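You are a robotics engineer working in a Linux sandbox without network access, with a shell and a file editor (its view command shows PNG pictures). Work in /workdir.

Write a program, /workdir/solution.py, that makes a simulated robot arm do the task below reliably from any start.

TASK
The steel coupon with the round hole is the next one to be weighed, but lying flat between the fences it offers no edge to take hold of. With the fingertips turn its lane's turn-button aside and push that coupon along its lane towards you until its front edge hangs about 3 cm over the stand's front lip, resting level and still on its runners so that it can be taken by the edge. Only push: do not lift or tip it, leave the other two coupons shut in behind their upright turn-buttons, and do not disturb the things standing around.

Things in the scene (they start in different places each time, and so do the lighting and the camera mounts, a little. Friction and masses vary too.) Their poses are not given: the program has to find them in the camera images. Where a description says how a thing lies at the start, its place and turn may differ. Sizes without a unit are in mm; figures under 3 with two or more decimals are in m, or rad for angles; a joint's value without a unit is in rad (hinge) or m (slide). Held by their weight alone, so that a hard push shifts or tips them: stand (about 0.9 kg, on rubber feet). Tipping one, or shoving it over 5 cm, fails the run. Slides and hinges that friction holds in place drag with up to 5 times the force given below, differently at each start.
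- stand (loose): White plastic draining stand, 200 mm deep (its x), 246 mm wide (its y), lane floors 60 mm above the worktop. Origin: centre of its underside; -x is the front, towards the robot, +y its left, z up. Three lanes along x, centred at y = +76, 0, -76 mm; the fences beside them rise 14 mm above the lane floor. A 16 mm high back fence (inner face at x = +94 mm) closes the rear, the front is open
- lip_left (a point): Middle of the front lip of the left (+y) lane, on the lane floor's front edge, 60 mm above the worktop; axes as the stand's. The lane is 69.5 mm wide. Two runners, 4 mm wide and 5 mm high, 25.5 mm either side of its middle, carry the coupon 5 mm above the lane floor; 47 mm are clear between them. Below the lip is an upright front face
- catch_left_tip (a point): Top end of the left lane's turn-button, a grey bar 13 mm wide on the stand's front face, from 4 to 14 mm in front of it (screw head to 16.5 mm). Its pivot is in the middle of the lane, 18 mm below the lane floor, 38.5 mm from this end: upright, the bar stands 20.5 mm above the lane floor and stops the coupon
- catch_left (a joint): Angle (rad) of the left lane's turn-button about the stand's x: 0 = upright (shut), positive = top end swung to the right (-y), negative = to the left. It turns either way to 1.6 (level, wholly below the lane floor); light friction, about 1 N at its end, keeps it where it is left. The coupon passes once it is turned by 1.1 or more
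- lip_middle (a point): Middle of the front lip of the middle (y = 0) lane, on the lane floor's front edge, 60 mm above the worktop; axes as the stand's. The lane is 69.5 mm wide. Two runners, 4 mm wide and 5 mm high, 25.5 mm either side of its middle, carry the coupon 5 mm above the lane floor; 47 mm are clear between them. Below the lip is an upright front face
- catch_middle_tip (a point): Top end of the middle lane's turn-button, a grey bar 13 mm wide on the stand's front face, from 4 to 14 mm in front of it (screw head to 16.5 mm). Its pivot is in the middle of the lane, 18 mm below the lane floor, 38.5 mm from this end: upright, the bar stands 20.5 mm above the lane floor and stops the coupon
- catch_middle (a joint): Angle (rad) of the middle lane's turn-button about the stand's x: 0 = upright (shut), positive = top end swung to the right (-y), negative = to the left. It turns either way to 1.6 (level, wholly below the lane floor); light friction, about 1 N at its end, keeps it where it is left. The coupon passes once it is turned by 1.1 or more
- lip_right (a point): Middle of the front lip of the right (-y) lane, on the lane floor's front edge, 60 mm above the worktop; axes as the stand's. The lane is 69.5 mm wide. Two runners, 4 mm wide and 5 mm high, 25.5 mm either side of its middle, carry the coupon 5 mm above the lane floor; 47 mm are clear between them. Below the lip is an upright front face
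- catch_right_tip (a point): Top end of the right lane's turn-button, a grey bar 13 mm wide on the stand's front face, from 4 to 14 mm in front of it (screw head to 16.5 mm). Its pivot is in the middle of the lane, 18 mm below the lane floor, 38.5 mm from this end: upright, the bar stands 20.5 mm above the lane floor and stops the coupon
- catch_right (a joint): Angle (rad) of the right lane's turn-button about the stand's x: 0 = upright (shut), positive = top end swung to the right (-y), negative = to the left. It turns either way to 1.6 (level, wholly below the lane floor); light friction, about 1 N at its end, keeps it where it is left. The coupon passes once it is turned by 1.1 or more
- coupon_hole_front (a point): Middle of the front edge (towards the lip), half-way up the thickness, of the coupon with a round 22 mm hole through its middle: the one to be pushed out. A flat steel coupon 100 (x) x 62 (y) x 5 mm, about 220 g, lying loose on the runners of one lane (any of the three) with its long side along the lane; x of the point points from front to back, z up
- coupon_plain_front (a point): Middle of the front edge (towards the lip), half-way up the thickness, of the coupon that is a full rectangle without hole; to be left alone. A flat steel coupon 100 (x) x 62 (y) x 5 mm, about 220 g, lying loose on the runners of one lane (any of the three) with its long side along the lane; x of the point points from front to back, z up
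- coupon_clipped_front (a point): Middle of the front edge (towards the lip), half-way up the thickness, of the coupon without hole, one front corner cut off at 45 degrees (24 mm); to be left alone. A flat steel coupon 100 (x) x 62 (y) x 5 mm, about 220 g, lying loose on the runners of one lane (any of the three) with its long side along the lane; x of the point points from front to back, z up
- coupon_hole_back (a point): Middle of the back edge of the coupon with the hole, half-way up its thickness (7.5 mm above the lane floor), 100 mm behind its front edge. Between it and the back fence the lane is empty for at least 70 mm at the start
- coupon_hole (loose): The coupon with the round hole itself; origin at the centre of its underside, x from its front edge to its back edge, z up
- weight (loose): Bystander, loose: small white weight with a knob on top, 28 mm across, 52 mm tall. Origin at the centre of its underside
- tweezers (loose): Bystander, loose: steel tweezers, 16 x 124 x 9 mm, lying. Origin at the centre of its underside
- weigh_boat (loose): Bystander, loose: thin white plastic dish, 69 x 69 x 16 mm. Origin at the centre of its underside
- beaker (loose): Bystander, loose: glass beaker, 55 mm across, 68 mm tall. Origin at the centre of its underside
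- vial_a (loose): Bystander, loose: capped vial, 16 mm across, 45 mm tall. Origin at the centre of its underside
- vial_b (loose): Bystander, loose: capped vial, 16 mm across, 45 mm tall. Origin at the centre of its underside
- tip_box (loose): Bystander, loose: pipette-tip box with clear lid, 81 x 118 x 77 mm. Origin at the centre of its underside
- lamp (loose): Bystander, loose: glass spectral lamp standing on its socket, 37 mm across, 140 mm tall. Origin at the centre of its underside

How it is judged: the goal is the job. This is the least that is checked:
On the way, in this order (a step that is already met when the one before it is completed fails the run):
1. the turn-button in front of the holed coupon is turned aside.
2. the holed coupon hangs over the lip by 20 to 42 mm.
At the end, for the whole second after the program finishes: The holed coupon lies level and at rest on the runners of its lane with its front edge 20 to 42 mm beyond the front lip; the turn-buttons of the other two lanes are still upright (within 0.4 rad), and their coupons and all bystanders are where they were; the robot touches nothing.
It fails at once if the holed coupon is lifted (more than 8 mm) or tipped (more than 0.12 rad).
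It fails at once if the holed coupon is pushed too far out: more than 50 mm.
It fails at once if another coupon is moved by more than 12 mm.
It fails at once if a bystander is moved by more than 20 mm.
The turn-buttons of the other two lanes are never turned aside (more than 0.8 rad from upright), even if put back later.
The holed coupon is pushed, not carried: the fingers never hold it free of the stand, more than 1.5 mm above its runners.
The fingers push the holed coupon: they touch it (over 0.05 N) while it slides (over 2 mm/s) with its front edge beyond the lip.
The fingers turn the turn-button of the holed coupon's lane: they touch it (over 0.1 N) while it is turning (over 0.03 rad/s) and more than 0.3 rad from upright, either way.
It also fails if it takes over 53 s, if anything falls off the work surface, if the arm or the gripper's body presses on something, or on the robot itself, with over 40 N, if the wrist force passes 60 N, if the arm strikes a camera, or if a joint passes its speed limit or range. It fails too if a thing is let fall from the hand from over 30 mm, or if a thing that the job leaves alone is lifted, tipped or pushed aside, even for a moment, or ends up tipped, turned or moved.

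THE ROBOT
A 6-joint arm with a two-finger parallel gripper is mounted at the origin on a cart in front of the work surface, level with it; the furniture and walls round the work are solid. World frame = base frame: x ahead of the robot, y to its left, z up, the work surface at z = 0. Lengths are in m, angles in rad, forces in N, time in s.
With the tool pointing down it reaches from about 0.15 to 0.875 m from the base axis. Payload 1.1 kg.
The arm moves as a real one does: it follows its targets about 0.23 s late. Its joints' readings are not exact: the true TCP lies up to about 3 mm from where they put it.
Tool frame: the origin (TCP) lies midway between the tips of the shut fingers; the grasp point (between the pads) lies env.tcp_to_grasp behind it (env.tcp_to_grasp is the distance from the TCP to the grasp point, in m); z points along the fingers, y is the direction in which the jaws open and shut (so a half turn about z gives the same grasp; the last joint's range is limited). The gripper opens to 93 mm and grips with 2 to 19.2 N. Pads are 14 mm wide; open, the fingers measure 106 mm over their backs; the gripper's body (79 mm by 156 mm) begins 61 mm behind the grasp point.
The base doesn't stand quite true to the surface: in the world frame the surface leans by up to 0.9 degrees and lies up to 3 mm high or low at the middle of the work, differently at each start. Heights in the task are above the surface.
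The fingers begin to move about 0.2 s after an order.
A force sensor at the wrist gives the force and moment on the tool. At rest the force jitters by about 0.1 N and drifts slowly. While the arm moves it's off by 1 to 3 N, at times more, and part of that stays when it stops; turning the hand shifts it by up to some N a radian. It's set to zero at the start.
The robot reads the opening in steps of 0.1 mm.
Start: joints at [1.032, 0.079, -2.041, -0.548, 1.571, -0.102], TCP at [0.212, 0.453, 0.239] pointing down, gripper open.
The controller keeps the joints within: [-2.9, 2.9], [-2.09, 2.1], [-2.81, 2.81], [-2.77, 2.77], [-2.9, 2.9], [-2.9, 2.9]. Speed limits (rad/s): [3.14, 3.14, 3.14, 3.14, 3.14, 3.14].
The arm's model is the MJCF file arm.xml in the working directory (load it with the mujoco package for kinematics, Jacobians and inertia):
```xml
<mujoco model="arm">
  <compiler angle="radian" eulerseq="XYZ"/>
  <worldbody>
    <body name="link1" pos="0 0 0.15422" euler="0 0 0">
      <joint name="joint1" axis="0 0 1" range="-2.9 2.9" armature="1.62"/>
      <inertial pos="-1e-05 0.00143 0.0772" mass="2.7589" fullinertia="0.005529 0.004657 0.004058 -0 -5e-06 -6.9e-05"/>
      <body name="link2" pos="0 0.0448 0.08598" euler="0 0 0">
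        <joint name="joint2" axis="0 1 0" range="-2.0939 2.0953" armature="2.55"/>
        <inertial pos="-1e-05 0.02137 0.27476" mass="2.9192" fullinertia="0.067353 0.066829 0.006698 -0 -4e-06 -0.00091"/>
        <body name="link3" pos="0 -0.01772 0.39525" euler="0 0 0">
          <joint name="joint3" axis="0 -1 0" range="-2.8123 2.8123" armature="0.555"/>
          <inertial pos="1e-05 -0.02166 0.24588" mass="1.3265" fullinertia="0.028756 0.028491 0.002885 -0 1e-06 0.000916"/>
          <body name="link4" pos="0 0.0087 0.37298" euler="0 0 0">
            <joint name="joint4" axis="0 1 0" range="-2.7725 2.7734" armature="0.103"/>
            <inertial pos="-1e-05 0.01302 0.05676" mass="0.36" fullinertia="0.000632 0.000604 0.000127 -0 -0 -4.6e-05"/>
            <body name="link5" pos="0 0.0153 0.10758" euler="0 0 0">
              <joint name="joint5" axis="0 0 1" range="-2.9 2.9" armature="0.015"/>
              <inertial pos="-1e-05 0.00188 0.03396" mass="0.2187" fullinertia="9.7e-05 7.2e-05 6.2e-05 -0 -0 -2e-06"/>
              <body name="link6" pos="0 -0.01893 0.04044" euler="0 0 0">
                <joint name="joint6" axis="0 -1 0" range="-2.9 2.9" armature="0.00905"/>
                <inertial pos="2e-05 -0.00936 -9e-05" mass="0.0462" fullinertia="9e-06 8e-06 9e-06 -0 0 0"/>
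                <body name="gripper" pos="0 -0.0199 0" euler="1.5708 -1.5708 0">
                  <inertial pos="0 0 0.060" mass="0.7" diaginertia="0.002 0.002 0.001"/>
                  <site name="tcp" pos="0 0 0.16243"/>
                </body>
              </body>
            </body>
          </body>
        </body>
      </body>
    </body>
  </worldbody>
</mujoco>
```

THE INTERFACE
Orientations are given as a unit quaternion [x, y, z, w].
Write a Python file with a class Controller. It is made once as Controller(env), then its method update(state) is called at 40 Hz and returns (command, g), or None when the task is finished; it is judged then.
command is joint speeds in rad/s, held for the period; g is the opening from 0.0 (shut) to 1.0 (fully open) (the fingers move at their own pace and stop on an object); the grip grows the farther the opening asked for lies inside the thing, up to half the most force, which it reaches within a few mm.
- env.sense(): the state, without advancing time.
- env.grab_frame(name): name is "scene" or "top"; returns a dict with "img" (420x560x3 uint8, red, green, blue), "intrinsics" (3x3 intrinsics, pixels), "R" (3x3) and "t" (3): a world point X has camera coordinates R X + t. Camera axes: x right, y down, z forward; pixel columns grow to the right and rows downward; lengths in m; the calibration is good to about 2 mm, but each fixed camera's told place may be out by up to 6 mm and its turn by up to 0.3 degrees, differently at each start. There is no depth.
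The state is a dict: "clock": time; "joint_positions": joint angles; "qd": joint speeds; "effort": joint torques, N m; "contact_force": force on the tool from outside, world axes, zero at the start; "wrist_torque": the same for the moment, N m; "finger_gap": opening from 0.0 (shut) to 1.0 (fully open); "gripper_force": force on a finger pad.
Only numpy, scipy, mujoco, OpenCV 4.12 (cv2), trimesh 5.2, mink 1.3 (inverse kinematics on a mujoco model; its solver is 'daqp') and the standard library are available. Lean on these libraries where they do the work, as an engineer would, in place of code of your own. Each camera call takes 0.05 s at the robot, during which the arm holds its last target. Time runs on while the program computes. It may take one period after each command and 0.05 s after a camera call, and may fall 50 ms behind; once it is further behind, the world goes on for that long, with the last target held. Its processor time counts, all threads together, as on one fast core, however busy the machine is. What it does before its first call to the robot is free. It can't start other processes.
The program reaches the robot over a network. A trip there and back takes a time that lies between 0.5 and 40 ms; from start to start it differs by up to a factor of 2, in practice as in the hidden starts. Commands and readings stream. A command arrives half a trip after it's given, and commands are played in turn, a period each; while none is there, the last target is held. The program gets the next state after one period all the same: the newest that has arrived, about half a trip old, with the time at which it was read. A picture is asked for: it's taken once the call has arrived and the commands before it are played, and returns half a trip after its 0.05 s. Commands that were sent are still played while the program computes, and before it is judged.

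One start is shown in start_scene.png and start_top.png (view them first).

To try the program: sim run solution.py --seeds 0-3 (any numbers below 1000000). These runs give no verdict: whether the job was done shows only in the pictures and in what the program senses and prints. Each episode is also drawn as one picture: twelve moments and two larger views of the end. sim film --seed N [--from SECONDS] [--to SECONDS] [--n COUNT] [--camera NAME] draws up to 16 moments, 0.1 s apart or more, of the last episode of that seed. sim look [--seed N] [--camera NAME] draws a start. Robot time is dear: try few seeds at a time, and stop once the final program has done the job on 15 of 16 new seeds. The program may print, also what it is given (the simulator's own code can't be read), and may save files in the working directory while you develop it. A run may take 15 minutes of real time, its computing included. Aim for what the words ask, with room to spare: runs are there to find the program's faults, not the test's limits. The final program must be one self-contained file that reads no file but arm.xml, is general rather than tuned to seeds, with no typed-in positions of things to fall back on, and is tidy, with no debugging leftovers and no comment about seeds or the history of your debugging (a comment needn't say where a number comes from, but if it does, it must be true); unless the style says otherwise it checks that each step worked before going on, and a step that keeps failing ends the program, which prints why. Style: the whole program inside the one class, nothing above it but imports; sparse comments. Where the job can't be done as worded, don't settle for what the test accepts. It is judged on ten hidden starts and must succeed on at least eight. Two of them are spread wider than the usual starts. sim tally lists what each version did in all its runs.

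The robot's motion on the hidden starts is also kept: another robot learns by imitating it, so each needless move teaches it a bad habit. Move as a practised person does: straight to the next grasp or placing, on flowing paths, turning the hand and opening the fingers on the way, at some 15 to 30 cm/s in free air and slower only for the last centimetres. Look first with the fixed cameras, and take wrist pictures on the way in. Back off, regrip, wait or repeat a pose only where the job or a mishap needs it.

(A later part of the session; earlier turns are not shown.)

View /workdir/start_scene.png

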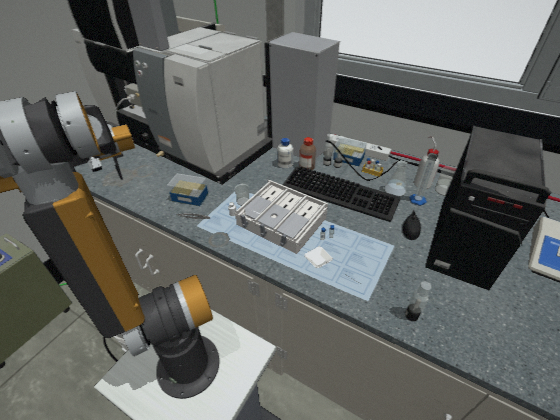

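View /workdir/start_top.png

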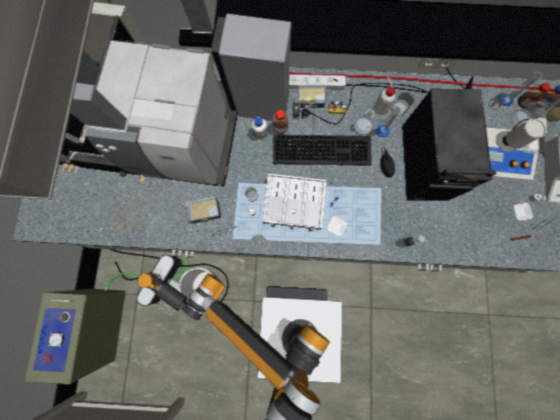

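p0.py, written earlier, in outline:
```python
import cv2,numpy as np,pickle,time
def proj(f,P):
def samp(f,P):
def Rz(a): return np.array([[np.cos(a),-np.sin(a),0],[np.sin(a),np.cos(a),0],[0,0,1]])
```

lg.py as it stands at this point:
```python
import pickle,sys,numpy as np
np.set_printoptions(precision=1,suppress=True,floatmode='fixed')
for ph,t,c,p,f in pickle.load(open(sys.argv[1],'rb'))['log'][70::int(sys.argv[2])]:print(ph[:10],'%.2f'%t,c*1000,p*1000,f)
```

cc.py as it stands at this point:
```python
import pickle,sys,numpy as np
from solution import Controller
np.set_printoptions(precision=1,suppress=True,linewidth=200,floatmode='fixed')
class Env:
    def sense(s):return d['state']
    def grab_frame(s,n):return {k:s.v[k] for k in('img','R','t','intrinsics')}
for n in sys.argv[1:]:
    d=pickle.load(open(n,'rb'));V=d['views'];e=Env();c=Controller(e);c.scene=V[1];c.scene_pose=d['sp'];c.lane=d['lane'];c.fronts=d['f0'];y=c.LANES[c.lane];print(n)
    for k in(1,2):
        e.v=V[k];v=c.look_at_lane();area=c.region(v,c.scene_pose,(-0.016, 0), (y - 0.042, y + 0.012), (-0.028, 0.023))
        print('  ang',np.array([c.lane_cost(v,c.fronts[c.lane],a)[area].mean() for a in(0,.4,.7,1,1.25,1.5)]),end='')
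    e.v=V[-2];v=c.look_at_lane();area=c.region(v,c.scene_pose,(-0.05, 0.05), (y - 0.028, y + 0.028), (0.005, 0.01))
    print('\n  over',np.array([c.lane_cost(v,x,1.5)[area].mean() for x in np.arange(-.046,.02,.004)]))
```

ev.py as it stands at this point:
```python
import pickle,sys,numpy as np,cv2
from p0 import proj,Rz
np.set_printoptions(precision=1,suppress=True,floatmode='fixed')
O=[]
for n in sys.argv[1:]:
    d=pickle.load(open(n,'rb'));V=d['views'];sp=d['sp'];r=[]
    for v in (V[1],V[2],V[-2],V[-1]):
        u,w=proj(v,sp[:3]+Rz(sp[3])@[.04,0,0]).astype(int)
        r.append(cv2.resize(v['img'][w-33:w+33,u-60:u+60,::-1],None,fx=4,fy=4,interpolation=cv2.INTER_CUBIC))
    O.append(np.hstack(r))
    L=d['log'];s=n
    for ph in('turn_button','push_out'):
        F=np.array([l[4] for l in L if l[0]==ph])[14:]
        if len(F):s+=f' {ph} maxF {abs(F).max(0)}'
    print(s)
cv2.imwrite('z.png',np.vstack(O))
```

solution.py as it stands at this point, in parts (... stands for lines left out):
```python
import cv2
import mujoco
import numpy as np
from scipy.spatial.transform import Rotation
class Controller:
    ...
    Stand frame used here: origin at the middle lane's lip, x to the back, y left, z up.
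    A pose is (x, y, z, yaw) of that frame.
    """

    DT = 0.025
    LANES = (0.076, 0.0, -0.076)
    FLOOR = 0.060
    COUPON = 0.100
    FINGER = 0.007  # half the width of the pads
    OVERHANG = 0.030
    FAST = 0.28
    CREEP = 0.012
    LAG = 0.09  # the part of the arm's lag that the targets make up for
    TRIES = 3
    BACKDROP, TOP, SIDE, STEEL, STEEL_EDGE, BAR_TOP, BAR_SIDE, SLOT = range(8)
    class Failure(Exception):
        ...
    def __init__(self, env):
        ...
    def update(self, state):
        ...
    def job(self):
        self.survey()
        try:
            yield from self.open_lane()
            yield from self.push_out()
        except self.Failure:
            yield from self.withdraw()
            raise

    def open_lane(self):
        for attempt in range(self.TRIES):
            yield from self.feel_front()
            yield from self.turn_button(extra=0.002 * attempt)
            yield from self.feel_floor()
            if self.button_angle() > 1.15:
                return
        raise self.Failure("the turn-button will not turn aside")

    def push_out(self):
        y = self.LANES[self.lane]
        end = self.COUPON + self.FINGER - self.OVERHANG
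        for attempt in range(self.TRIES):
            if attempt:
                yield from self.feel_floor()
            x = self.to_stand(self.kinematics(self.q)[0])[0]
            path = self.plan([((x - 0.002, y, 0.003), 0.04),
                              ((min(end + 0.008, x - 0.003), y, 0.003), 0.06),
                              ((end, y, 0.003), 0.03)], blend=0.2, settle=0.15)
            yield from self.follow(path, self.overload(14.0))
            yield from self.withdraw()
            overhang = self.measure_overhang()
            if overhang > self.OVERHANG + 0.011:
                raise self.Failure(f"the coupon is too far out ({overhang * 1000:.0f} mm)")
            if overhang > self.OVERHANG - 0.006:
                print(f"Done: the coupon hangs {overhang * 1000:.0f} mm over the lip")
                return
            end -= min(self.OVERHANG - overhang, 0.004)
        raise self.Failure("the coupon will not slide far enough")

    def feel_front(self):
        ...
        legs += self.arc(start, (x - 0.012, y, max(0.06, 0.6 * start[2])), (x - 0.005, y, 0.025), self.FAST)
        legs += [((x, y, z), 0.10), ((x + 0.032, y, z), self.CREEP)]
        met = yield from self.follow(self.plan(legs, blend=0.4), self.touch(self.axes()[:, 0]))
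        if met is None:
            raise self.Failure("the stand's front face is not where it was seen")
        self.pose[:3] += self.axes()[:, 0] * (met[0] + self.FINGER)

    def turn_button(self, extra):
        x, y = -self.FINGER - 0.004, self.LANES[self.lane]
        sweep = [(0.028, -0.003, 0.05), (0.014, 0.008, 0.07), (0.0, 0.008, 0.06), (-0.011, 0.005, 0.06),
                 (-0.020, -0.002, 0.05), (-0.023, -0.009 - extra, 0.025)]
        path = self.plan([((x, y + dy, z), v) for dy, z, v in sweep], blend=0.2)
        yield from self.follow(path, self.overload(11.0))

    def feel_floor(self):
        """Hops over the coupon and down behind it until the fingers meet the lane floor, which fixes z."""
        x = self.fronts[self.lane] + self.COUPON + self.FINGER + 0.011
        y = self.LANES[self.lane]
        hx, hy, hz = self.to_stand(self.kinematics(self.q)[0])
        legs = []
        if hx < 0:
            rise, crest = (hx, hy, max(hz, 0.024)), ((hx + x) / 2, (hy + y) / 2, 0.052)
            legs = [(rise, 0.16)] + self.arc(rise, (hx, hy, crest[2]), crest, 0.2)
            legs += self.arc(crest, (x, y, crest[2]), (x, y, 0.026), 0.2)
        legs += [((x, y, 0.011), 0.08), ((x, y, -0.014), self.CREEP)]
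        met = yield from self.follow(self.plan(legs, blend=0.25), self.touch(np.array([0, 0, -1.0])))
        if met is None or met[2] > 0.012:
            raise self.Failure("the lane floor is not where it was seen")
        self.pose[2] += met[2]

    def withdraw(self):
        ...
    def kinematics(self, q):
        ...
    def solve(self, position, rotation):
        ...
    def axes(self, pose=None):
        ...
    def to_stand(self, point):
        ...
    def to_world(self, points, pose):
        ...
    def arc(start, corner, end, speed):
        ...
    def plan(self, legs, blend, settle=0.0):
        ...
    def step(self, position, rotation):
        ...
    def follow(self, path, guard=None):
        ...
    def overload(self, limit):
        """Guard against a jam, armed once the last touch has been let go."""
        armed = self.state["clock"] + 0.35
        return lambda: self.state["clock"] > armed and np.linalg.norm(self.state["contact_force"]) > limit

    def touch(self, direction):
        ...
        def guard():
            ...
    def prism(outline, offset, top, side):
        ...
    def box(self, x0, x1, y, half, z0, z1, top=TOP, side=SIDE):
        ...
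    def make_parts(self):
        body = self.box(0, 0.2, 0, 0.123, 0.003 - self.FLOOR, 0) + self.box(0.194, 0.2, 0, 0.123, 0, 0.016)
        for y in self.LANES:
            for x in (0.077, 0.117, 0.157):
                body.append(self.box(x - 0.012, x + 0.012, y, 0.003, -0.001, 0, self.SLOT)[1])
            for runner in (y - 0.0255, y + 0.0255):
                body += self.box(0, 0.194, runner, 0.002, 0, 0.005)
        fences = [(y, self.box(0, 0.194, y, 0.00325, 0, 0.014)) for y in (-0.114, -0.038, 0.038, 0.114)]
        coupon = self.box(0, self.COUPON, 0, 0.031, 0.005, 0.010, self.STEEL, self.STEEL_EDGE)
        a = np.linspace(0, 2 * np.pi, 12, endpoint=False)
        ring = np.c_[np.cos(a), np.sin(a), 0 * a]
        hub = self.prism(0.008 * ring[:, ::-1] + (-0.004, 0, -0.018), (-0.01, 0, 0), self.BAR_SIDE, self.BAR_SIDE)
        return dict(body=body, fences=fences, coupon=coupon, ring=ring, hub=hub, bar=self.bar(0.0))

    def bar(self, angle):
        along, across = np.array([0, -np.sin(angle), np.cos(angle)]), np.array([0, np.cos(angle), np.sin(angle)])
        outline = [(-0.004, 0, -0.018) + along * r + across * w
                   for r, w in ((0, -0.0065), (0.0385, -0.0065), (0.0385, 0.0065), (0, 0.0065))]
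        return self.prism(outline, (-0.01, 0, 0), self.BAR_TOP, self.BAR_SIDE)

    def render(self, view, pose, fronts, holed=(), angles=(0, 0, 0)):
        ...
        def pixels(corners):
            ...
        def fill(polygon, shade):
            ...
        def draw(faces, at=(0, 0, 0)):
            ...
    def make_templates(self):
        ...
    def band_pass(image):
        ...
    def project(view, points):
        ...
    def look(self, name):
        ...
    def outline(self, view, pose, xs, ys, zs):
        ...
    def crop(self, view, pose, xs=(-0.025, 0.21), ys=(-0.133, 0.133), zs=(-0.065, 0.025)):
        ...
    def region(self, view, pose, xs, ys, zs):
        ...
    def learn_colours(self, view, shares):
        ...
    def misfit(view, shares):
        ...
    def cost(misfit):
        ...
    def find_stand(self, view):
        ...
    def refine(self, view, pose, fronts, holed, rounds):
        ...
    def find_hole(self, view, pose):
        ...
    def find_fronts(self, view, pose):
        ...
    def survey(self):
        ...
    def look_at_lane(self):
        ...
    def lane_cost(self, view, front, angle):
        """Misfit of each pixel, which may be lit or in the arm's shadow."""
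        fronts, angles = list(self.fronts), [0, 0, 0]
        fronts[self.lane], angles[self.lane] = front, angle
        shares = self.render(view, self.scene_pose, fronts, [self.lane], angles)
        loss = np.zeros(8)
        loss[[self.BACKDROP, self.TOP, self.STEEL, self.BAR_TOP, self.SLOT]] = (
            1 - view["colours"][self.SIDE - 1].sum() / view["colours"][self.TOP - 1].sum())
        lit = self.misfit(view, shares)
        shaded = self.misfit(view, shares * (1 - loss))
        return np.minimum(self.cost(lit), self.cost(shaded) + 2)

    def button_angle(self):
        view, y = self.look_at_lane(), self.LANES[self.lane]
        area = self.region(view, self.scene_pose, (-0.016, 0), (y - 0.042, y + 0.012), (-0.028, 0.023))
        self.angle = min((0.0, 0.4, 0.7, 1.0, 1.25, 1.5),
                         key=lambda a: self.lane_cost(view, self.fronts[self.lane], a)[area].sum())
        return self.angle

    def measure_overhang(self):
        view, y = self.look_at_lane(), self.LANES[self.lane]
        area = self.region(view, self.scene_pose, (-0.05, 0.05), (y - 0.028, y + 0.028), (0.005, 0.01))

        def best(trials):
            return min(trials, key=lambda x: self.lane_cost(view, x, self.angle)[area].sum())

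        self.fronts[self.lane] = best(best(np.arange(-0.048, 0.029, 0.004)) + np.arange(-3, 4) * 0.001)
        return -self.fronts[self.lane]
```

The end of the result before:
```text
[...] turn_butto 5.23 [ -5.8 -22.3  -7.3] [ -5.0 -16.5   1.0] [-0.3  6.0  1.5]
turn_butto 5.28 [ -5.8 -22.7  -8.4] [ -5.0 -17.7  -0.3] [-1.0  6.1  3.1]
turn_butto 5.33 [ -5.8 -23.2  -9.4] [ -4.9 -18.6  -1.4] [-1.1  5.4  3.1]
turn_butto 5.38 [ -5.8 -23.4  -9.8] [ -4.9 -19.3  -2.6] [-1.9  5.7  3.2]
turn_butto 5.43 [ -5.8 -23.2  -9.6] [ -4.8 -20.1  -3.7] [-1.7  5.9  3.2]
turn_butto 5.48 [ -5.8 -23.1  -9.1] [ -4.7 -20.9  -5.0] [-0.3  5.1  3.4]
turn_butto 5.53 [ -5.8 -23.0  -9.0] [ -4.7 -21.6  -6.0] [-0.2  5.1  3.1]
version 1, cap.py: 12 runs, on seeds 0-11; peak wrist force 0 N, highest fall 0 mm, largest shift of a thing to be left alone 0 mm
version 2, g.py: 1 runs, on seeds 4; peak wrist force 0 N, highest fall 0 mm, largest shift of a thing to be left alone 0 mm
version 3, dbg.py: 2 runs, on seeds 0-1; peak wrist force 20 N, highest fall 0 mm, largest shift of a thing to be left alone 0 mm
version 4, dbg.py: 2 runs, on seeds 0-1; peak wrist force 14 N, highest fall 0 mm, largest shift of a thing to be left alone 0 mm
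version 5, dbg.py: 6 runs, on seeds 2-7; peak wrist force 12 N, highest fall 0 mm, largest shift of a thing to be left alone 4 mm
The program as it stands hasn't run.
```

```bash
cd /workdir; cat > df.py <<'E'
import pickle,sys,numpy as np,cv2
from p0 import proj,Rz
O=[]
for n in sys.argv[1:]:
    d=pickle.load(open(n,'rb'));V=d['views'];sp=d['sp'];u,w=proj(V[1],sp[:3]+Rz(sp[3])@[.08,0,-.01]).astype(int)
    a=(128+V[-2]['img'].astype(int)-V[1]['img']).clip(0,255).astype(np.uint8)
    a=cv2.resize(a[w-42:w+42,u-60:u+60,::-1],None,fx=4,fy=4,interpolation=cv2.INTER_CUBIC);cv2.putText(a,n[5:],(5,20),0,.6,(0,0,255));O.append(a)
while len(O)%4:O.append(O[0]*0)
cv2.imwrite('d.png',np.vstack([np.hstack(O[k:k+4]) for k in range(0,len(O),4)]))
E
python df.py data/r_*; python lg.py data/r_479_-49.pkl 2 | grep turn_
```

View /workdir/d.png

```text
turn_butto 4.13 [-10.1  30.9  -4.7] [-8.0 31.0 -4.9] [-6.6 -0.2  7.2]
turn_butto 4.18 [-10.8  29.9  -4.1] [-8.0 31.0 -5.0] [-8.0 -0.3  9.0]
turn_butto 4.23 [-12.0  27.6  -2.6] [-8.0 31.0 -5.0] [-7.8 -0.3  9.1]
turn_butto 4.28 [-12.8  24.2  -0.2] [-8.1 31.0 -5.0] [-1.4 -0.6  1.8]
turn_butto 4.33 [-12.6  20.9   2.4] [-8.5 30.8 -4.9] [ 0.6 -0.2  0.3]
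turn_butto 4.38 [-12.2  17.8   5.0] [-9.3 29.9 -4.2] [0.5 0.2 0.0]
turn_butto 4.43 [-12.1  15.0   7.2] [-10.2  28.1  -2.9] [0.2 0.2 0.1]
turn_butto 4.48 [-12.1  12.3   9.0] [-10.8  25.7  -1.1] [ 0.4 -0.8 -0.5]
turn_butto 4.53 [-12.1   9.3   9.6] [-11.0  23.1   1.1] [-0.7 -0.7  0.0]
turn_butto 4.58 [-12.1   6.2   8.9] [-11.1  20.3   3.3] [-0.1 -1.2  0.6]
turn_butto 4.63 [-12.1   3.2   8.2] [-11.2  17.4   5.4] [-0.3 -0.6  0.5]
turn_butto 4.68 [-12.1   0.1   8.0] [-11.3  14.5   6.9] [-0.5 -0.8  0.6]
turn_butto 4.73 [-12.1  -2.8   7.7] [-11.5  11.6   7.7] [ 0.0 -0.3  0.6]
turn_butto 4.78 [-12.1  -5.7   7.0] [-11.6   9.6   7.9] [0.9 5.1 0.2]
turn_butto 4.83 [-12.1  -8.6   5.9] [-11.6   7.8   8.0] [0.8 6.9 3.0]
turn_butto 4.88 [-12.1 -11.4   4.9] [-11.6   5.2   8.1] [1.4 7.2 3.1]
turn_butto 4.93 [-12.1 -13.9   3.7] [-11.7   2.4   8.0] [2.9 6.8 0.4]
turn_butto 4.98 [-12.1 -15.8   2.1] [-11.8  -0.3   7.8] [ 2.2  6.0 -0.7]
turn_butto 5.03 [-12.1 -17.4   0.3] [-11.9  -3.1   7.2] [1.8 6.9 1.1]
turn_butto 5.08 [-12.1 -19.2  -1.4] [-11.9  -5.8   6.3] [2.1 6.5 0.5]
turn_butto 5.13 [-12.1 -21.0  -2.9] [-11.9  -8.1   5.2] [2.3 6.7 0.2]
turn_butto 5.18 [-12.1 -21.9  -4.1] [-11.9 -10.3   3.9] [0.8 6.5 0.7]
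turn_butto 5.23 [-12.1 -21.9  -5.1] [-11.9 -12.3   2.5] [0.8 7.3 0.8]
turn_butto 5.28 [-12.1 -21.9  -6.2] [-11.9 -14.1   1.1] [0.9 7.9 1.7]
turn_butto 5.33 [-12.1 -22.3  -7.3] [-11.9 -15.6  -0.3] [0.2 7.3 2.0]
turn_butto 5.38 [-12.1 -22.8  -8.4] [-11.9 -16.8  -1.5] [0.6 6.6 2.9]
turn_butto 5.43 [-12.1 -23.2  -9.4] [-11.9 -17.7  -2.7] [0.4 6.5 3.4]
turn_butto 5.48 [-12.1 -23.4  -9.8] [-11.9 -18.4  -3.8] [0.3 5.8 4.4]
turn_butto 5.53 [-12.1 -23.2  -9.5] [-11.9 -19.1  -4.9] [-0.6  5.9  5.1]
turn_butto 5.58 [-12.1 -23.1  -9.1] [-11.8 -19.7  -5.9] [0.0 5.0 5.0]
turn_butto 5.63 [-12.1 -23.0  -9.0] [-11.8 -20.2  -6.6] [0.2 5.8 4.8]
```

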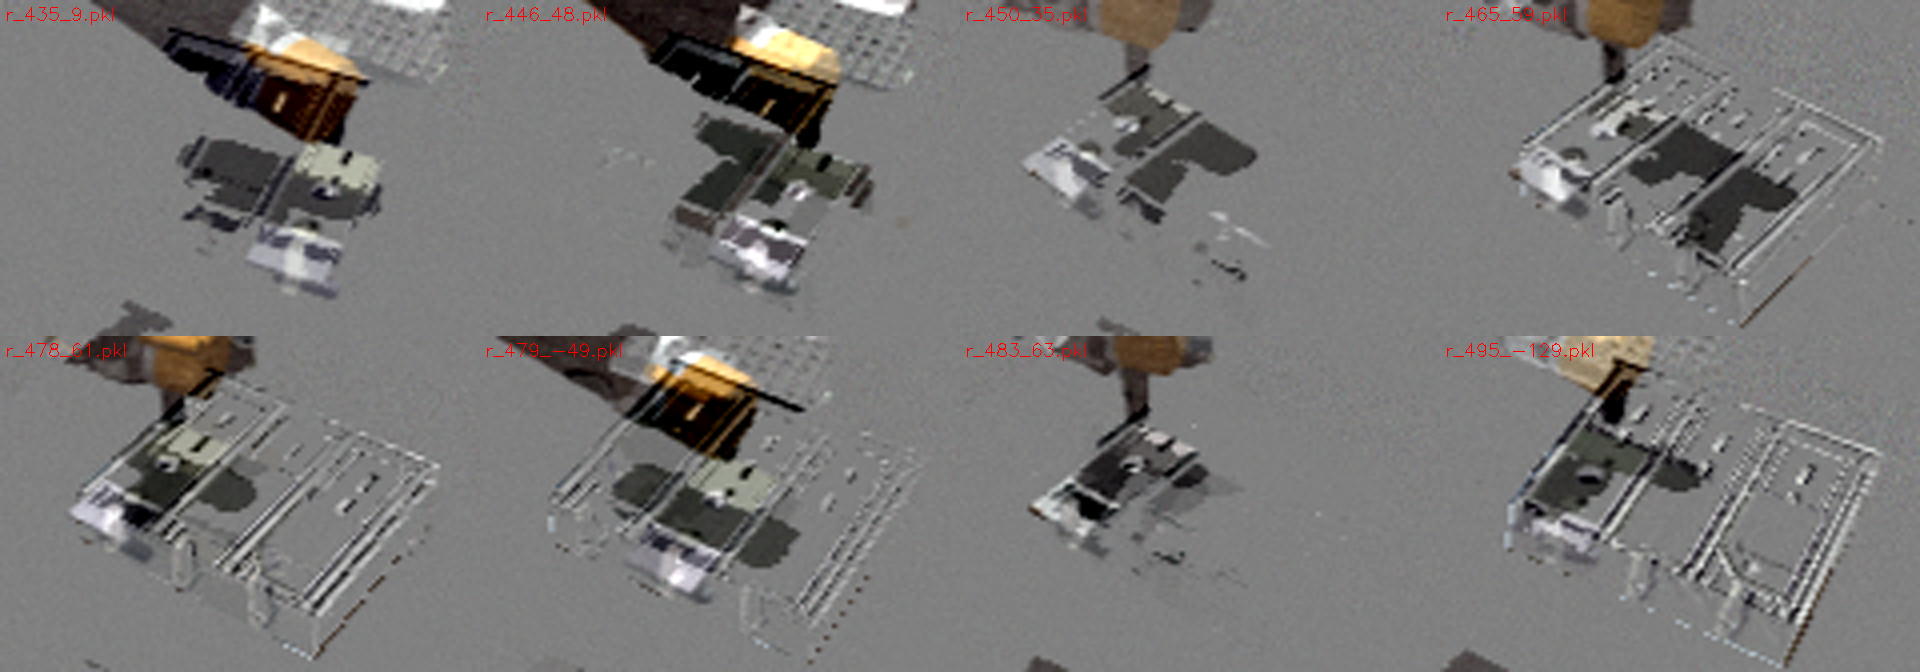

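```bash
cd /workdir; python - <<'E'
s=open('solution.py').read()
a=s.index('    def turn_button');b=s.index('    def feel_floor')
s=s[:a]+'''    def turn_button(self, extra):
        """Sweeps an inward spiral about the pivot, so that the pads' drag presses the stand onto its feet."""
        bearing = np.linspace(-0.35, 1.25 + extra, 17)
        radius = 0.025 + 0.012 * ((1.25 - bearing) / 1.6) ** 2
        ys = self.LANES[self.lane] + 0.006 - radius * np.sin(bearing)
        zs = self.PIVOT + radius * np.cos(bearing)
        x = -self.FINGER - 0.004
        legs = [((x, ys[0] + 0.010, 0.0), 0.06), ((x, ys[0] + 0.006, zs[0] + 0.001), 0.10)]
        legs += [((x, y, z), 0.04 if b < 1.0 else 0.025) for y, z, b in zip(ys, zs, bearing)]
        yield from self.follow(self.plan(legs, blend=0.2), self.overload(22.0))

'''+s[b:]
s=s.replace("    COUPON = 0.100\n","    PIVOT = -0.018\n    COUPON = 0.100\n").replace("(-0.004, 0, -0.018)","(-0.004, 0, self.PIVOT)")
s=s.replace("extra=0.002 * attempt","extra=0.05 * attempt").replace('["clock"] + 0.35','["clock"] + 0.5').replace("overload(14.0)","overload(8.0)")
s=s.replace('''            if attempt:
                yield from self.feel_floor()
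''','''            if attempt:
                at_button = self.fronts[self.lane] > -0.012
                yield from self.open_lane() if at_button else self.feel_floor()
''')
s=s.replace('''            yield from self.withdraw()
            overhang = self.measure_overhang()
''','''            reached = self.to_stand(self.kinematics(self.state["joint_positions"])[0])[0]
            yield from self.withdraw()
            overhang = self.measure_overhang(felt_front=reached - self.FINGER - self.COUPON)
''')
s=s.replace('''        shaded = self.misfit(view, shares * (1 - loss))
        return np.minimum(self.cost(lit), self.cost(shaded) + 2)
''','''        light = lit - self.misfit(view, shares * (1 - loss))
        shadow = ((lit * light).sum(1) / ((light ** 2).sum(1) + 1)).clip(0, 1)
        return self.cost(lit - shadow[:, None] * light) + 3 * shadow
''').replace("which may be lit or in the arm's shadow","allowing for any depth of the arm's shadow")
a=s.index('    def measure_overhang')
s=s[:a]+'''    def measure_overhang(self, felt_front):
        """The picture overrules where the fingers left the coupon only on clear evidence."""
        view, y = self.look_at_lane(), self.LANES[self.lane]
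        area = self.region(view, self.scene_pose, (-0.05, 0.05), (y - 0.028, y + 0.028), (0.005, 0.01))

        def cost(front):
            doubt = 0.08 * min(abs(front - felt_front) / 0.008, 1) ** 2
            return self.lane_cost(view, front, self.angle)[area].sum() * (1 + doubt)

        rough = min(np.arange(-0.05, 0.029, 0.004), key=cost)
        self.fronts[self.lane] = min(rough + np.arange(-3, 4) * 0.001, key=cost)
        return -self.fronts[self.lane]
'''
open('solution.py','w').write(s)
c=open('cc.py').read()
c+='''    c.angle=1.5;r=[]
    for k in range(2,len(V)-1):e.v=V[k];r.append(round(1000*c.measure_overhang(-.03)))
    print('  readings',r,'start',-d['f00'])
'''
c=c.replace("print(n)","print(n);d['f00']=round(1000*d['f0'][c.lane])")
open('cc.py','w').write(c)
E
python cc.py data/r_*; mkdir -p old; mv data/r_* old/; cat solution.py tail.txt > dbg.py; sim run dbg.py --seeds 2,3,4,6 | grep -v drawn;python df.py data/r_*; python ev.py data/r_*; python lg.py data/r_479_-49.pkl 2 | grep turn_; sim tally | tail -2
```

View /workdir/d.png

```text
data/r_435_9.pkl
  ang [19.3 24.4 24.8 25.9 26.1 25.7]  ang [34.0 31.6 27.4 25.7 22.5 20.4]
  over [24.0 23.2 21.8 20.9 20.8 23.1 27.0 29.1 31.2 33.4 35.7 36.3 34.7 33.8 33.8 33.5 33.1]
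  readings [-15, 31] start -14
data/r_446_48.pkl
  ang [30.9 32.6 33.5 35.9 36.2 35.9]  ang [38.9 36.5 35.0 32.1 28.5 28.5]
  over [28.0 26.1 24.4 23.3 23.5 25.5 28.7 31.3 34.6 38.6 42.4 44.3 41.8 41.4 41.5 42.0 41.2]
  readings [31, 32] start -18
data/r_450_35.pkl
  ang [24.3 27.3 26.5 28.0 28.1 27.8]  ang [34.9 30.9 27.4 27.8 25.7 23.2]
  over [23.8 21.8 20.7 18.7 17.9 20.7 24.3 26.2 29.2 30.9 32.8 34.7 32.3 32.6 32.7 32.2 32.4]
  readings [-16, 31] start -16
data/r_465_59.pkl
  ang [28.3 30.4 30.7 34.3 34.9 34.6]  ang [40.5 31.1 27.0 31.8 33.1 33.3]
  over [25.6 24.0 22.7 21.8 21.1 25.3 28.5 30.3 33.1 37.0 40.0 41.6 38.6 37.7 38.4 37.9 37.5]
  readings [-11, -11, 30] start -10
data/r_478_61.pkl
  ang [26.2 29.0 28.8 31.2 31.4 31.2]  ang [46.7 40.1 33.6 32.7 27.7 23.2]
  over [24.7 22.8 21.1 20.4 19.5 22.4 25.8 28.4 31.0 33.3 35.8 37.6 36.8 36.6 36.4 36.4 36.3]
  readings [-19, 30] start -20
data/r_479_-49.pkl
  ang [23.5 26.0 27.3 29.3 29.5 29.1]  ang [29.7 28.6 29.5 29.5 25.6 22.0]
  over [22.2 21.6 21.4 21.0 22.7 26.4 27.7 28.5 29.5 31.4 33.0 33.4 32.9 32.4 32.4 32.5 31.6]
  readings [30, 31, 33] start -14
data/r_483_63.pkl
  ang [24.5 29.9 29.3 30.3 30.2 30.4]  ang [46.1 38.4 32.1 29.2 25.1 23.1]
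  over [29.3 27.9 26.6 24.6 22.2 23.3 26.7 28.5 30.1 31.3 32.3 32.3 32.0 32.1 32.0 32.2 32.9]
  readings [-21, 30] start -20
data/r_495_-129.pkl
  ang [23.9 27.9 27.0 27.7 27.6 27.7]  ang [31.3 29.4 28.2 25.7 23.1 22.6]
  over [22.1 21.9 21.9 21.8 21.8 23.2 25.0 27.4 29.7 30.6 32.1 32.9 32.2 32.4 32.6 33.1 33.3]
  readings [30, 30] start -4
seed 2: ran (11.7 s, 0.29 s of it while the program computed)
  peaks (forces smoothed over 0.04 s; joint_speed as a share of its limit): {'wrist_N': 13.01, 'joint_speed': 0.19}
  printed:
    pose [ 0.465  0.059  0.059 -0.128] lane 0 [0.01  0.016 0.   ]
    feel_front 3.72 [ -7.  107.1  -4.9]
    feel_floor 8.04 [128.7  76.2   1.9]
    angle 1.25
    Done: the coupon hangs 30 mm over the lip
    data/r_465_59.pkl
seed 3: ran (18.72 s, 0.26 s of it while the program computed)
  peaks (forces smoothed over 0.04 s; joint_speed as a share of its limit): {'wrist_N': 22.42, 'joint_speed': 0.26}
  printed:
    pose [ 0.495 -0.129  0.06   0.065] lane 0 [0.004 0.    0.01 ]
    feel_front 4.38 [ -5.3 107.   -4.9]
    turn_button 5.46 [-9.1 80.3 16.1]
    feel_floor 7.76 [122.7  75.8  -0.5]
    angle 0.4
    feel_front 10.63 [ -7. 107.  -5.]
    feel_floor 15.13 [122.9  75.8  -0. ]
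    angle 1.5
    Done: the coupon hangs 30 mm over the lip
    data/r_495_-129.pkl
seed 4: ran (12.14 s, 0.18 s of it while the program computed)
  peaks (forces smoothed over 0.04 s; joint_speed as a share of its limit): {'wrist_N': 11.85, 'joint_speed': 0.19}
  printed:
    pose [ 0.478  0.061  0.06  -0.065] lane 0 [0.02  0.018 0.004]
    feel_front 4.03 [ -1.8 107.1  -4.7]
    feel_floor 8.31 [138.6  76.1   2.9]
    angle 1.5
    Done: the coupon hangs 30 mm over the lip
    data/r_478_61.pkl
seed 6: ran (12.22 s, 0.28 s of it while the program computed)
  peaks (forces smoothed over 0.04 s; joint_speed as a share of its limit): {'wrist_N': 12.38, 'joint_speed': 0.22}
  printed:
    pose [ 0.479 -0.049  0.061 -0.048] lane 1 [0.02  0.014 0.002]
    feel_front 4.13 [-8.1 31.  -4.9]
    feel_floor 8.48 [ 1.328e+02 -1.000e-01  1.500e+00]
    angle 1.5
    Done: the coupon hangs 31 mm over the lip
    data/r_479_-49.pkl
4 run
data/r_465_59.pkl turn_button maxF [ 3.2  6.0 12.4] push_out maxF [2.5 1.4 1.7]
data/r_478_61.pkl turn_button maxF [2.7 6.6 9.0] push_out maxF [1.8 1.7 0.9]
data/r_479_-49.pkl turn_button maxF [ 3.4  5.9 13.5] push_out maxF [2.1 2.1 1.3]
data/r_495_-129.pkl turn_button maxF [10.3  7.9 20.9] push_out maxF [3.5 1.8 2.4]
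turn_butto 4.13 [-10.1  31.0  -4.7] [-8.0 31.0 -4.9] [-6.6 -0.2  7.2]
turn_butto 4.18 [-10.7  30.3  -3.3] [-8.0 31.0 -5.0] [-8.0 -0.3  9.0]
turn_butto 4.23 [-11.8  28.9  -0.1] [-8.0 31.0 -5.0] [-7.8 -0.3  9.1]
turn_butto 4.28 [-12.7  27.2   4.8] [-8.1 31.0 -4.9] [-3.1 -0.3  4.2]
turn_butto 4.33 [-12.6  26.0  10.6] [-8.4 31.0 -4.3] [ 0.6 -0.3  0.3]
turn_butto 4.38 [-12.2  24.9  16.4] [-9.4 30.6 -3.0] [ 0.5  0.1 -0.2]
turn_butto 4.43 [-12.1  23.6  20.5] [-10.4  29.7  -0.5] [ 0.2  0.2 -0.1]
turn_butto 4.48 [-12.1  21.8  20.9] [-11.0  28.6   3.3] [ 0.4 -0.9 -0.7]
turn_butto 4.53 [-12.1  19.5  18.7] [-11.1  27.4   7.9] [-0.7 -0.7  0.1]
turn_butto 4.58 [-12.1  17.3  16.7] [-11.2  26.0  12.1] [-0.2 -1.2  0.9]
turn_butto 4.63 [-12.1  15.2  16.4] [-11.2  24.5  15.1] [-0.3 -0.6  0.8]
turn_butto 4.68 [-12.1  13.2  16.2] [-11.3  22.7  16.6] [-0.4 -0.8  0.7]
turn_butto 4.73 [-12.1  11.3  16.0] [-11.5  20.8  17.0] [-0.0 -0.3  0.4]
turn_butto 4.78 [-12.1   9.3  15.5] [-11.7  18.9  16.8] [ 0.3 -0.8  0.4]
turn_butto 4.83 [-12.1   7.4  14.9] [-11.8  16.8  16.8] [ 0.8 -0.4 -0.2]
turn_butto 4.88 [-12.1   5.5  14.3] [-11.8  14.9  16.8] [ 0.7  0.0 -0.4]
turn_butto 4.93 [-12.1   3.6  13.5] [-11.9  12.9  16.7] [ 0.7 -0.4  0.4]
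turn_butto 4.98 [-12.1   1.8  12.7] [-11.9  10.9  16.4] [ 0.4 -0.9 -0.4]
turn_butto 5.03 [-12.1   0.0  11.7] [-11.9   9.0  15.9] [ 0.3 -0.5  0.6]
turn_butto 5.08 [-12.1  -1.7  10.7] [-11.5   8.4  15.5] [-2.0  5.0  6.5]
turn_butto 5.13 [-12.1  -3.4   9.6] [-11.2   6.9  15.1] [-0.9  4.6  6.3]
turn_butto 5.18 [-12.1  -5.0   8.4] [-11.0   5.2  14.7] [-2.3  3.9  7.5]
turn_butto 5.23 [-12.1  -6.5   7.1] [-10.7   3.3  14.1] [-2.6  4.1  8.7]
turn_butto 5.28 [-12.1  -8.0   5.8] [-10.4   1.4  13.4] [-2.1  4.2  9.4]
turn_butto 5.33 [-12.1  -9.4   4.3] [-10.2  -0.6  12.6] [-2.8  3.4 10.1]
turn_butto 5.38 [-12.1 -10.7   2.8] [-10.0  -2.6  11.7] [-1.6  2.4 10.6]
turn_butto 5.43 [-12.1 -12.0   1.2] [-9.8 -4.6 10.7] [-1.6  1.7 11.1]
turn_butto 5.48 [-12.1 -13.1  -0.4] [-9.7 -6.5  9.6] [-1.7 -0.0 12.2]
turn_butto 5.53 [-12.1 -14.2  -2.1] [-9.6 -8.4  8.4] [-2.0  0.2 12.1]
turn_butto 5.58 [-12.1 -15.2  -3.8] [ -9.5 -10.2   7.0] [-2.0 -2.2 12.8]
turn_butto 5.63 [-12.1 -15.9  -5.2] [ -9.5 -12.0   5.6] [-2.0 -1.8 12.5]
turn_butto 5.68 [-12.1 -16.3  -6.2] [ -9.5 -13.7   4.1] [-2.7 -3.3 12.6]
turn_butto 5.73 [-12.1 -16.7  -7.1] [ -9.6 -15.2   2.5] [-2.5 -3.8 11.8]
turn_butto 5.78 [-12.1 -17.1  -8.2] [ -9.6 -16.4   1.0] [-3.2 -4.9 11.2]
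turn_butto 5.83 [-12.1 -17.5  -9.3] [ -9.6 -17.5  -0.4] [-2.1 -5.4 10.3]
turn_butto 5.88 [-12.1 -17.9 -10.5] [ -9.6 -18.3  -1.7] [-0.9 -5.1  9.5]
turn_butto 5.93 [-12.1 -18.1 -11.0] [ -9.6 -19.0  -2.9] [-1.4 -5.3  9.8]
turn_butto 5.98 [-12.1 -18.0 -10.7] [ -9.7 -19.6  -4.1] [-1.2 -5.1  9.0]
turn_butto 6.03 [-12.1 -17.8 -10.3] [ -9.7 -20.1  -5.3] [-0.8 -5.5  8.5]
turn_butto 6.08 [-12.1 -17.7 -10.1] [ -9.7 -20.4  -6.2] [-0.5 -5.9  9.2]
version 6, dbg.py: 4 runs, on seeds 2-4,6; peak wrist force 22 N, highest fall 0 mm, largest shift of a thing to be left alone 0 mm
The program as it stands hasn't run.
```

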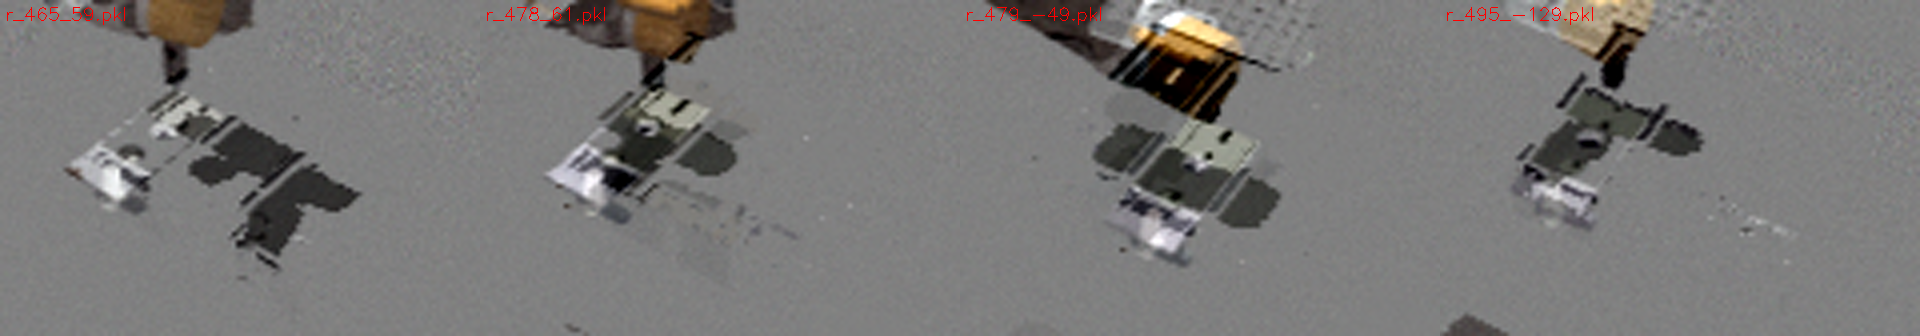

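```bash
cd /workdir; python lg.py data/r_495_-129.pkl 2 | grep turn_ | sed -n '12,22p;36,64p'; echo;python lg.py data/r_465_59.pkl 3 | grep turn_ | tail -17
cat > tune.py <<'E'
import pickle,sys,numpy as np,cv2
from solution import Controller
np.set_printoptions(precision=2,suppress=True,linewidth=220,floatmode='fixed')
class Env:
    def sense(s):return d['state']
    def grab_frame(s,n):return {k:s.v[k] for k in('img','R','t','intrinsics')}
S=[]
for n in sys.argv[1:]:
    d=pickle.load(open(n,'rb'));V=d['views'];e=Env();c=Controller(e);c.scene=V[1];c.scene_pose=d['sp'];c.lane=d['lane'];c.fronts=d['f0'];y=c.LANES[c.lane]
    kb=3 if len(V)==6 and 'old/r_479' not in n else 2
    r=[]
    for k in(kb,kb+1):
        e.v=V[k];v=c.look_at_lane();h=[]
        for x in(c.fronts[c.lane],-.012,-.03):
            f=list(c.fronts);f[c.lane]=x;a=[0,0,0];a[c.lane]=1.5;sh=c.render(v,c.scene_pose,f,[c.lane],a)
            loss=np.zeros(8);loss[[0,1,3,5,7]]=1-v['colours'][1].sum()/v['colours'][0].sum()
            lit=c.misfit(v,sh);h.append((lit,lit-c.misfit(v,sh*(1-loss))))
        r.append(h)
    S.append((r,{m:c.region(v,c.scene_pose,(-0.05, m), (y - 0.028, y + 0.028), (0.005, 0.01)) for m in(.05,-.005)}))
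def cost(l,g,pen,fl,cw):
    s=((l*g).sum(1)/((g**2).sum(1)+1)).clip(0,1);m=l-s[:,None]*g;mu=m.mean(1,keepdims=True);m=mu+cw*(m-mu)
    return np.sqrt((m**2).sum(1)+fl**2)+pen*s
for m in(.05,-.005):
 for cw in(1,3,5):
  for pen in(3,10):
    R=np.array([[ (lambda q:min(q[:2])/q[2])([cost(*h,pen,15,cw)[A[m]].mean() for h in hh]) for hh in r] for r,A in S])
    print(m,cw,pen,'neg',np.sort(R[:,0])[-4:],'pos',np.sort(R[:,1])[:4])
E
python tune.py old/r_* data/r_*
```

```text
turn_butto 4.96 [-9.3 12.3 16.1] [-8.9 21.9 16.6] [-0.3 -0.1 -0.7]
turn_butto 5.01 [-9.3 10.3 15.8] [-9.1 20.0 16.7] [ 0.2 -0.4 -0.8]
turn_butto 5.06 [-9.3  8.4 15.2] [-9.2 18.0 16.8] [ 0.5 -0.5 -0.5]
turn_butto 5.11 [-9.3  6.5 14.6] [-9.1 15.9 17.1] [ 0.3 -1.2 -0.5]
turn_butto 5.16 [-9.3  4.6 13.9] [-9.0 13.9 17.1] [ 0.4 -0.7 -0.4]
turn_butto 5.21 [-9.3  2.8 13.1] [-8.8 12.8 16.7] [-0.9  3.3  1.5]
turn_butto 5.26 [-9.3  1.0 12.3] [-8.6 11.2 16.4] [-0.8  3.6  4.6]
turn_butto 5.31 [-9.3 -0.8 11.3] [-8.3  9.3 16.2] [-1.7  3.7  6.2]
turn_butto 5.36 [-9.3 -2.5 10.2] [-8.0  7.2 15.8] [-1.0  3.7  6.8]
turn_butto 5.41 [-8.2  1.2 13.5] [-7.4  4.3 16.1] [-9.8  2.3 20.1]
turn_butto 10.66 [-7.5 30.7 -4.9] [-5.2 31.0 -5.5] [-10.3   0.1   9.3]
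turn_butto 11.36 [-9.3  6.5 14.2] [-9.0 16.0 16.6] [-0.2  0.1  0.0]
turn_butto 11.41 [-9.3  4.7 13.5] [-8.9 14.0 16.6] [ 0.1  0.1 -0.6]
turn_butto 11.46 [-9.3  2.8 12.7] [-9.0 12.0 16.2] [-0.9 -0.3 -0.6]
turn_butto 11.51 [-9.3  1.0 11.8] [-9.1 10.1 15.6] [-0.0  0.2 -0.7]
turn_butto 11.56 [-9.3 -0.7 10.8] [-9.1  8.2 15.0] [-0.3 -0.0 -0.2]
turn_butto 11.61 [-9.3 -2.4  9.8] [-9.1  6.4 14.3] [-0.1  1.3  0.3]
turn_butto 11.66 [-9.3 -4.1  8.6] [-8.8  5.3 13.6] [-1.0  3.3  3.4]
turn_butto 11.71 [-9.3 -5.7  7.4] [-8.6  3.6 13.0] [-2.1  3.8  5.0]
turn_butto 11.76 [-9.3 -7.2  6.1] [-8.4  1.6 12.3] [-2.2  3.0  5.5]
turn_butto 11.81 [-9.3 -8.6  4.7] [-8.3 -0.4 11.6] [-3.6  2.8  5.9]
turn_butto 11.86 [ -9.3 -10.0   3.2] [-8.2 -2.5 10.7] [-3.3  2.0  7.5]
turn_butto 11.91 [ -9.3 -11.3   1.6] [-8.1 -4.7  9.9] [-3.9  0.2  9.9]
turn_butto 11.96 [ -9.3 -12.5   0.0] [-8.0 -6.8  8.9] [-4.8  0.2 10.0]
turn_butto 12.01 [ -9.3 -13.6  -1.6] [-7.9 -8.8  7.8] [-4.6 -1.1  9.8]
turn_butto 12.06 [ -9.3 -14.7  -3.3] [ -7.8 -10.7   6.6] [-5.4 -2.3 10.7]
turn_butto 12.11 [ -9.3 -15.6  -5.1] [ -7.7 -12.5   5.3] [-4.8 -3.1 11.3]
turn_butto 12.16 [ -9.3 -16.3  -6.5] [ -7.6 -14.2   3.9] [-4.7 -4.2 10.7]
turn_butto 12.21 [ -9.3 -16.7  -7.6] [ -7.5 -15.8   2.4] [-4.8 -4.7 11.2]
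turn_butto 12.26 [ -9.3 -17.0  -8.5] [ -7.5 -17.2   0.9] [-4.4 -5.3 11.2]
turn_butto 12.31 [ -9.3 -17.4  -9.5] [ -7.5 -18.5  -0.6] [-4.5 -5.9 10.3]
turn_butto 12.36 [ -9.3 -17.8 -10.7] [ -7.5 -19.5  -2.0] [-3.6 -6.7  9.4]
turn_butto 12.41 [ -9.3 -18.2 -11.9] [ -7.5 -20.3  -3.2] [-2.5 -6.4  9.0]
turn_butto 12.46 [ -9.3 -18.4 -12.6] [ -7.4 -21.0  -4.4] [-3.1 -7.2  8.3]
turn_butto 12.51 [ -9.3 -18.3 -12.5] [ -7.4 -21.6  -5.6] [-3.0 -7.3  8.4]
turn_butto 12.56 [ -9.3 -18.2 -12.0] [ -7.3 -22.1  -6.7] [-1.4 -6.7  7.7]
turn_butto 12.61 [ -9.3 -18.1 -11.8] [ -7.3 -22.5  -7.7] [-1.8 -7.5  7.2]

turn_butto 4.47 [-11.0   5.6  14.3] [-11.0  14.9  16.1] [-0.7  0.6  0.3]
turn_butto 4.54 [-11.0   2.8  13.2] [-10.9  12.0  15.7] [-0.9 -0.3  0.4]
turn_butto 4.62 [-11.0   0.1  11.8] [-10.9   9.2  15.1] [-0.0 -0.7  0.8]
turn_butto 4.69 [-11.0  -2.4  10.2] [-10.8   6.5  14.6] [-0.3  0.4  1.1]
turn_butto 4.77 [-11.0  -4.9   8.5] [-10.6   5.4  14.5] [-3.1  5.3  4.8]
turn_butto 4.84 [-11.0  -7.2   6.5] [-10.1   3.2  14.2] [-2.9  5.6  5.5]
turn_butto 4.92 [-11.0  -9.3   4.4] [-9.5  0.9 13.4] [-2.6  3.9  6.4]
turn_butto 4.99 [-11.0 -11.3   2.1] [-8.9 -1.6 12.3] [-2.9  3.5  7.1]
turn_butto 5.07 [-11.0 -13.1  -0.3] [-8.4 -4.1 10.8] [-2.3  3.0  8.6]
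turn_butto 5.14 [-11.0 -14.6  -2.8] [-8.0 -6.5  9.0] [-2.5  1.6 10.1]
turn_butto 5.22 [-11.0 -15.8  -5.1] [-7.6 -8.9  7.0] [-1.8  0.9  9.7]
turn_butto 5.29 [-11.0 -16.4  -6.6] [ -7.3 -11.2   4.7] [-2.2  0.3 11.0]
turn_butto 5.37 [-11.0 -17.0  -8.1] [ -7.2 -13.4   2.4] [-2.5 -1.5 11.8]
turn_butto 5.44 [-11.0 -17.7  -9.9] [ -7.1 -15.2   0.3] [-1.5 -2.2 11.3]
turn_butto 5.52 [-11.0 -18.1 -11.0] [ -7.1 -16.7  -1.6] [-2.4 -4.7 11.9]
turn_butto 5.59 [-11.0 -17.9 -10.5] [ -7.1 -18.0  -3.4] [-1.9 -4.7 11.2]
turn_butto 5.67 [-11.0 -17.7 -10.1] [ -7.1 -19.0  -5.0] [-0.2 -6.0  9.8]
0.05 1 3 neg [0.96 1.03 1.03 1.08] pos [1.30 1.31 1.39 1.40]
0.05 1 10 neg [0.93 1.02 1.02 1.06] pos [1.23 1.23 1.32 1.34]
0.05 3 3 neg [0.88 0.96 0.96 1.02] pos [1.32 1.33 1.39 1.39]
0.05 3 10 neg [0.87 0.96 0.97 1.01] pos [1.25 1.25 1.32 1.34]
0.05 5 3 neg [0.81 0.88 0.89 0.96] pos [1.34 1.35 1.38 1.38]
0.05 5 10 neg [0.81 0.90 0.91 0.96] pos [1.27 1.28 1.32 1.33]
-0.005 1 3 neg [0.99 1.04 1.04 1.09] pos [1.55 1.56 1.60 1.66]
-0.005 1 10 neg [0.95 1.00 1.00 1.05] pos [1.43 1.45 1.56 1.57]
-0.005 3 3 neg [0.91 0.97 0.98 1.05] pos [1.54 1.57 1.59 1.65]
-0.005 3 10 neg [0.88 0.96 0.96 1.01] pos [1.44 1.46 1.55 1.56]
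-0.005 5 3 neg [0.86 0.89 0.89 1.00] pos [1.54 1.57 1.57 1.62]
-0.005 5 10 neg [0.84 0.90 0.91 0.97] pos [1.44 1.47 1.54 1.55]
```

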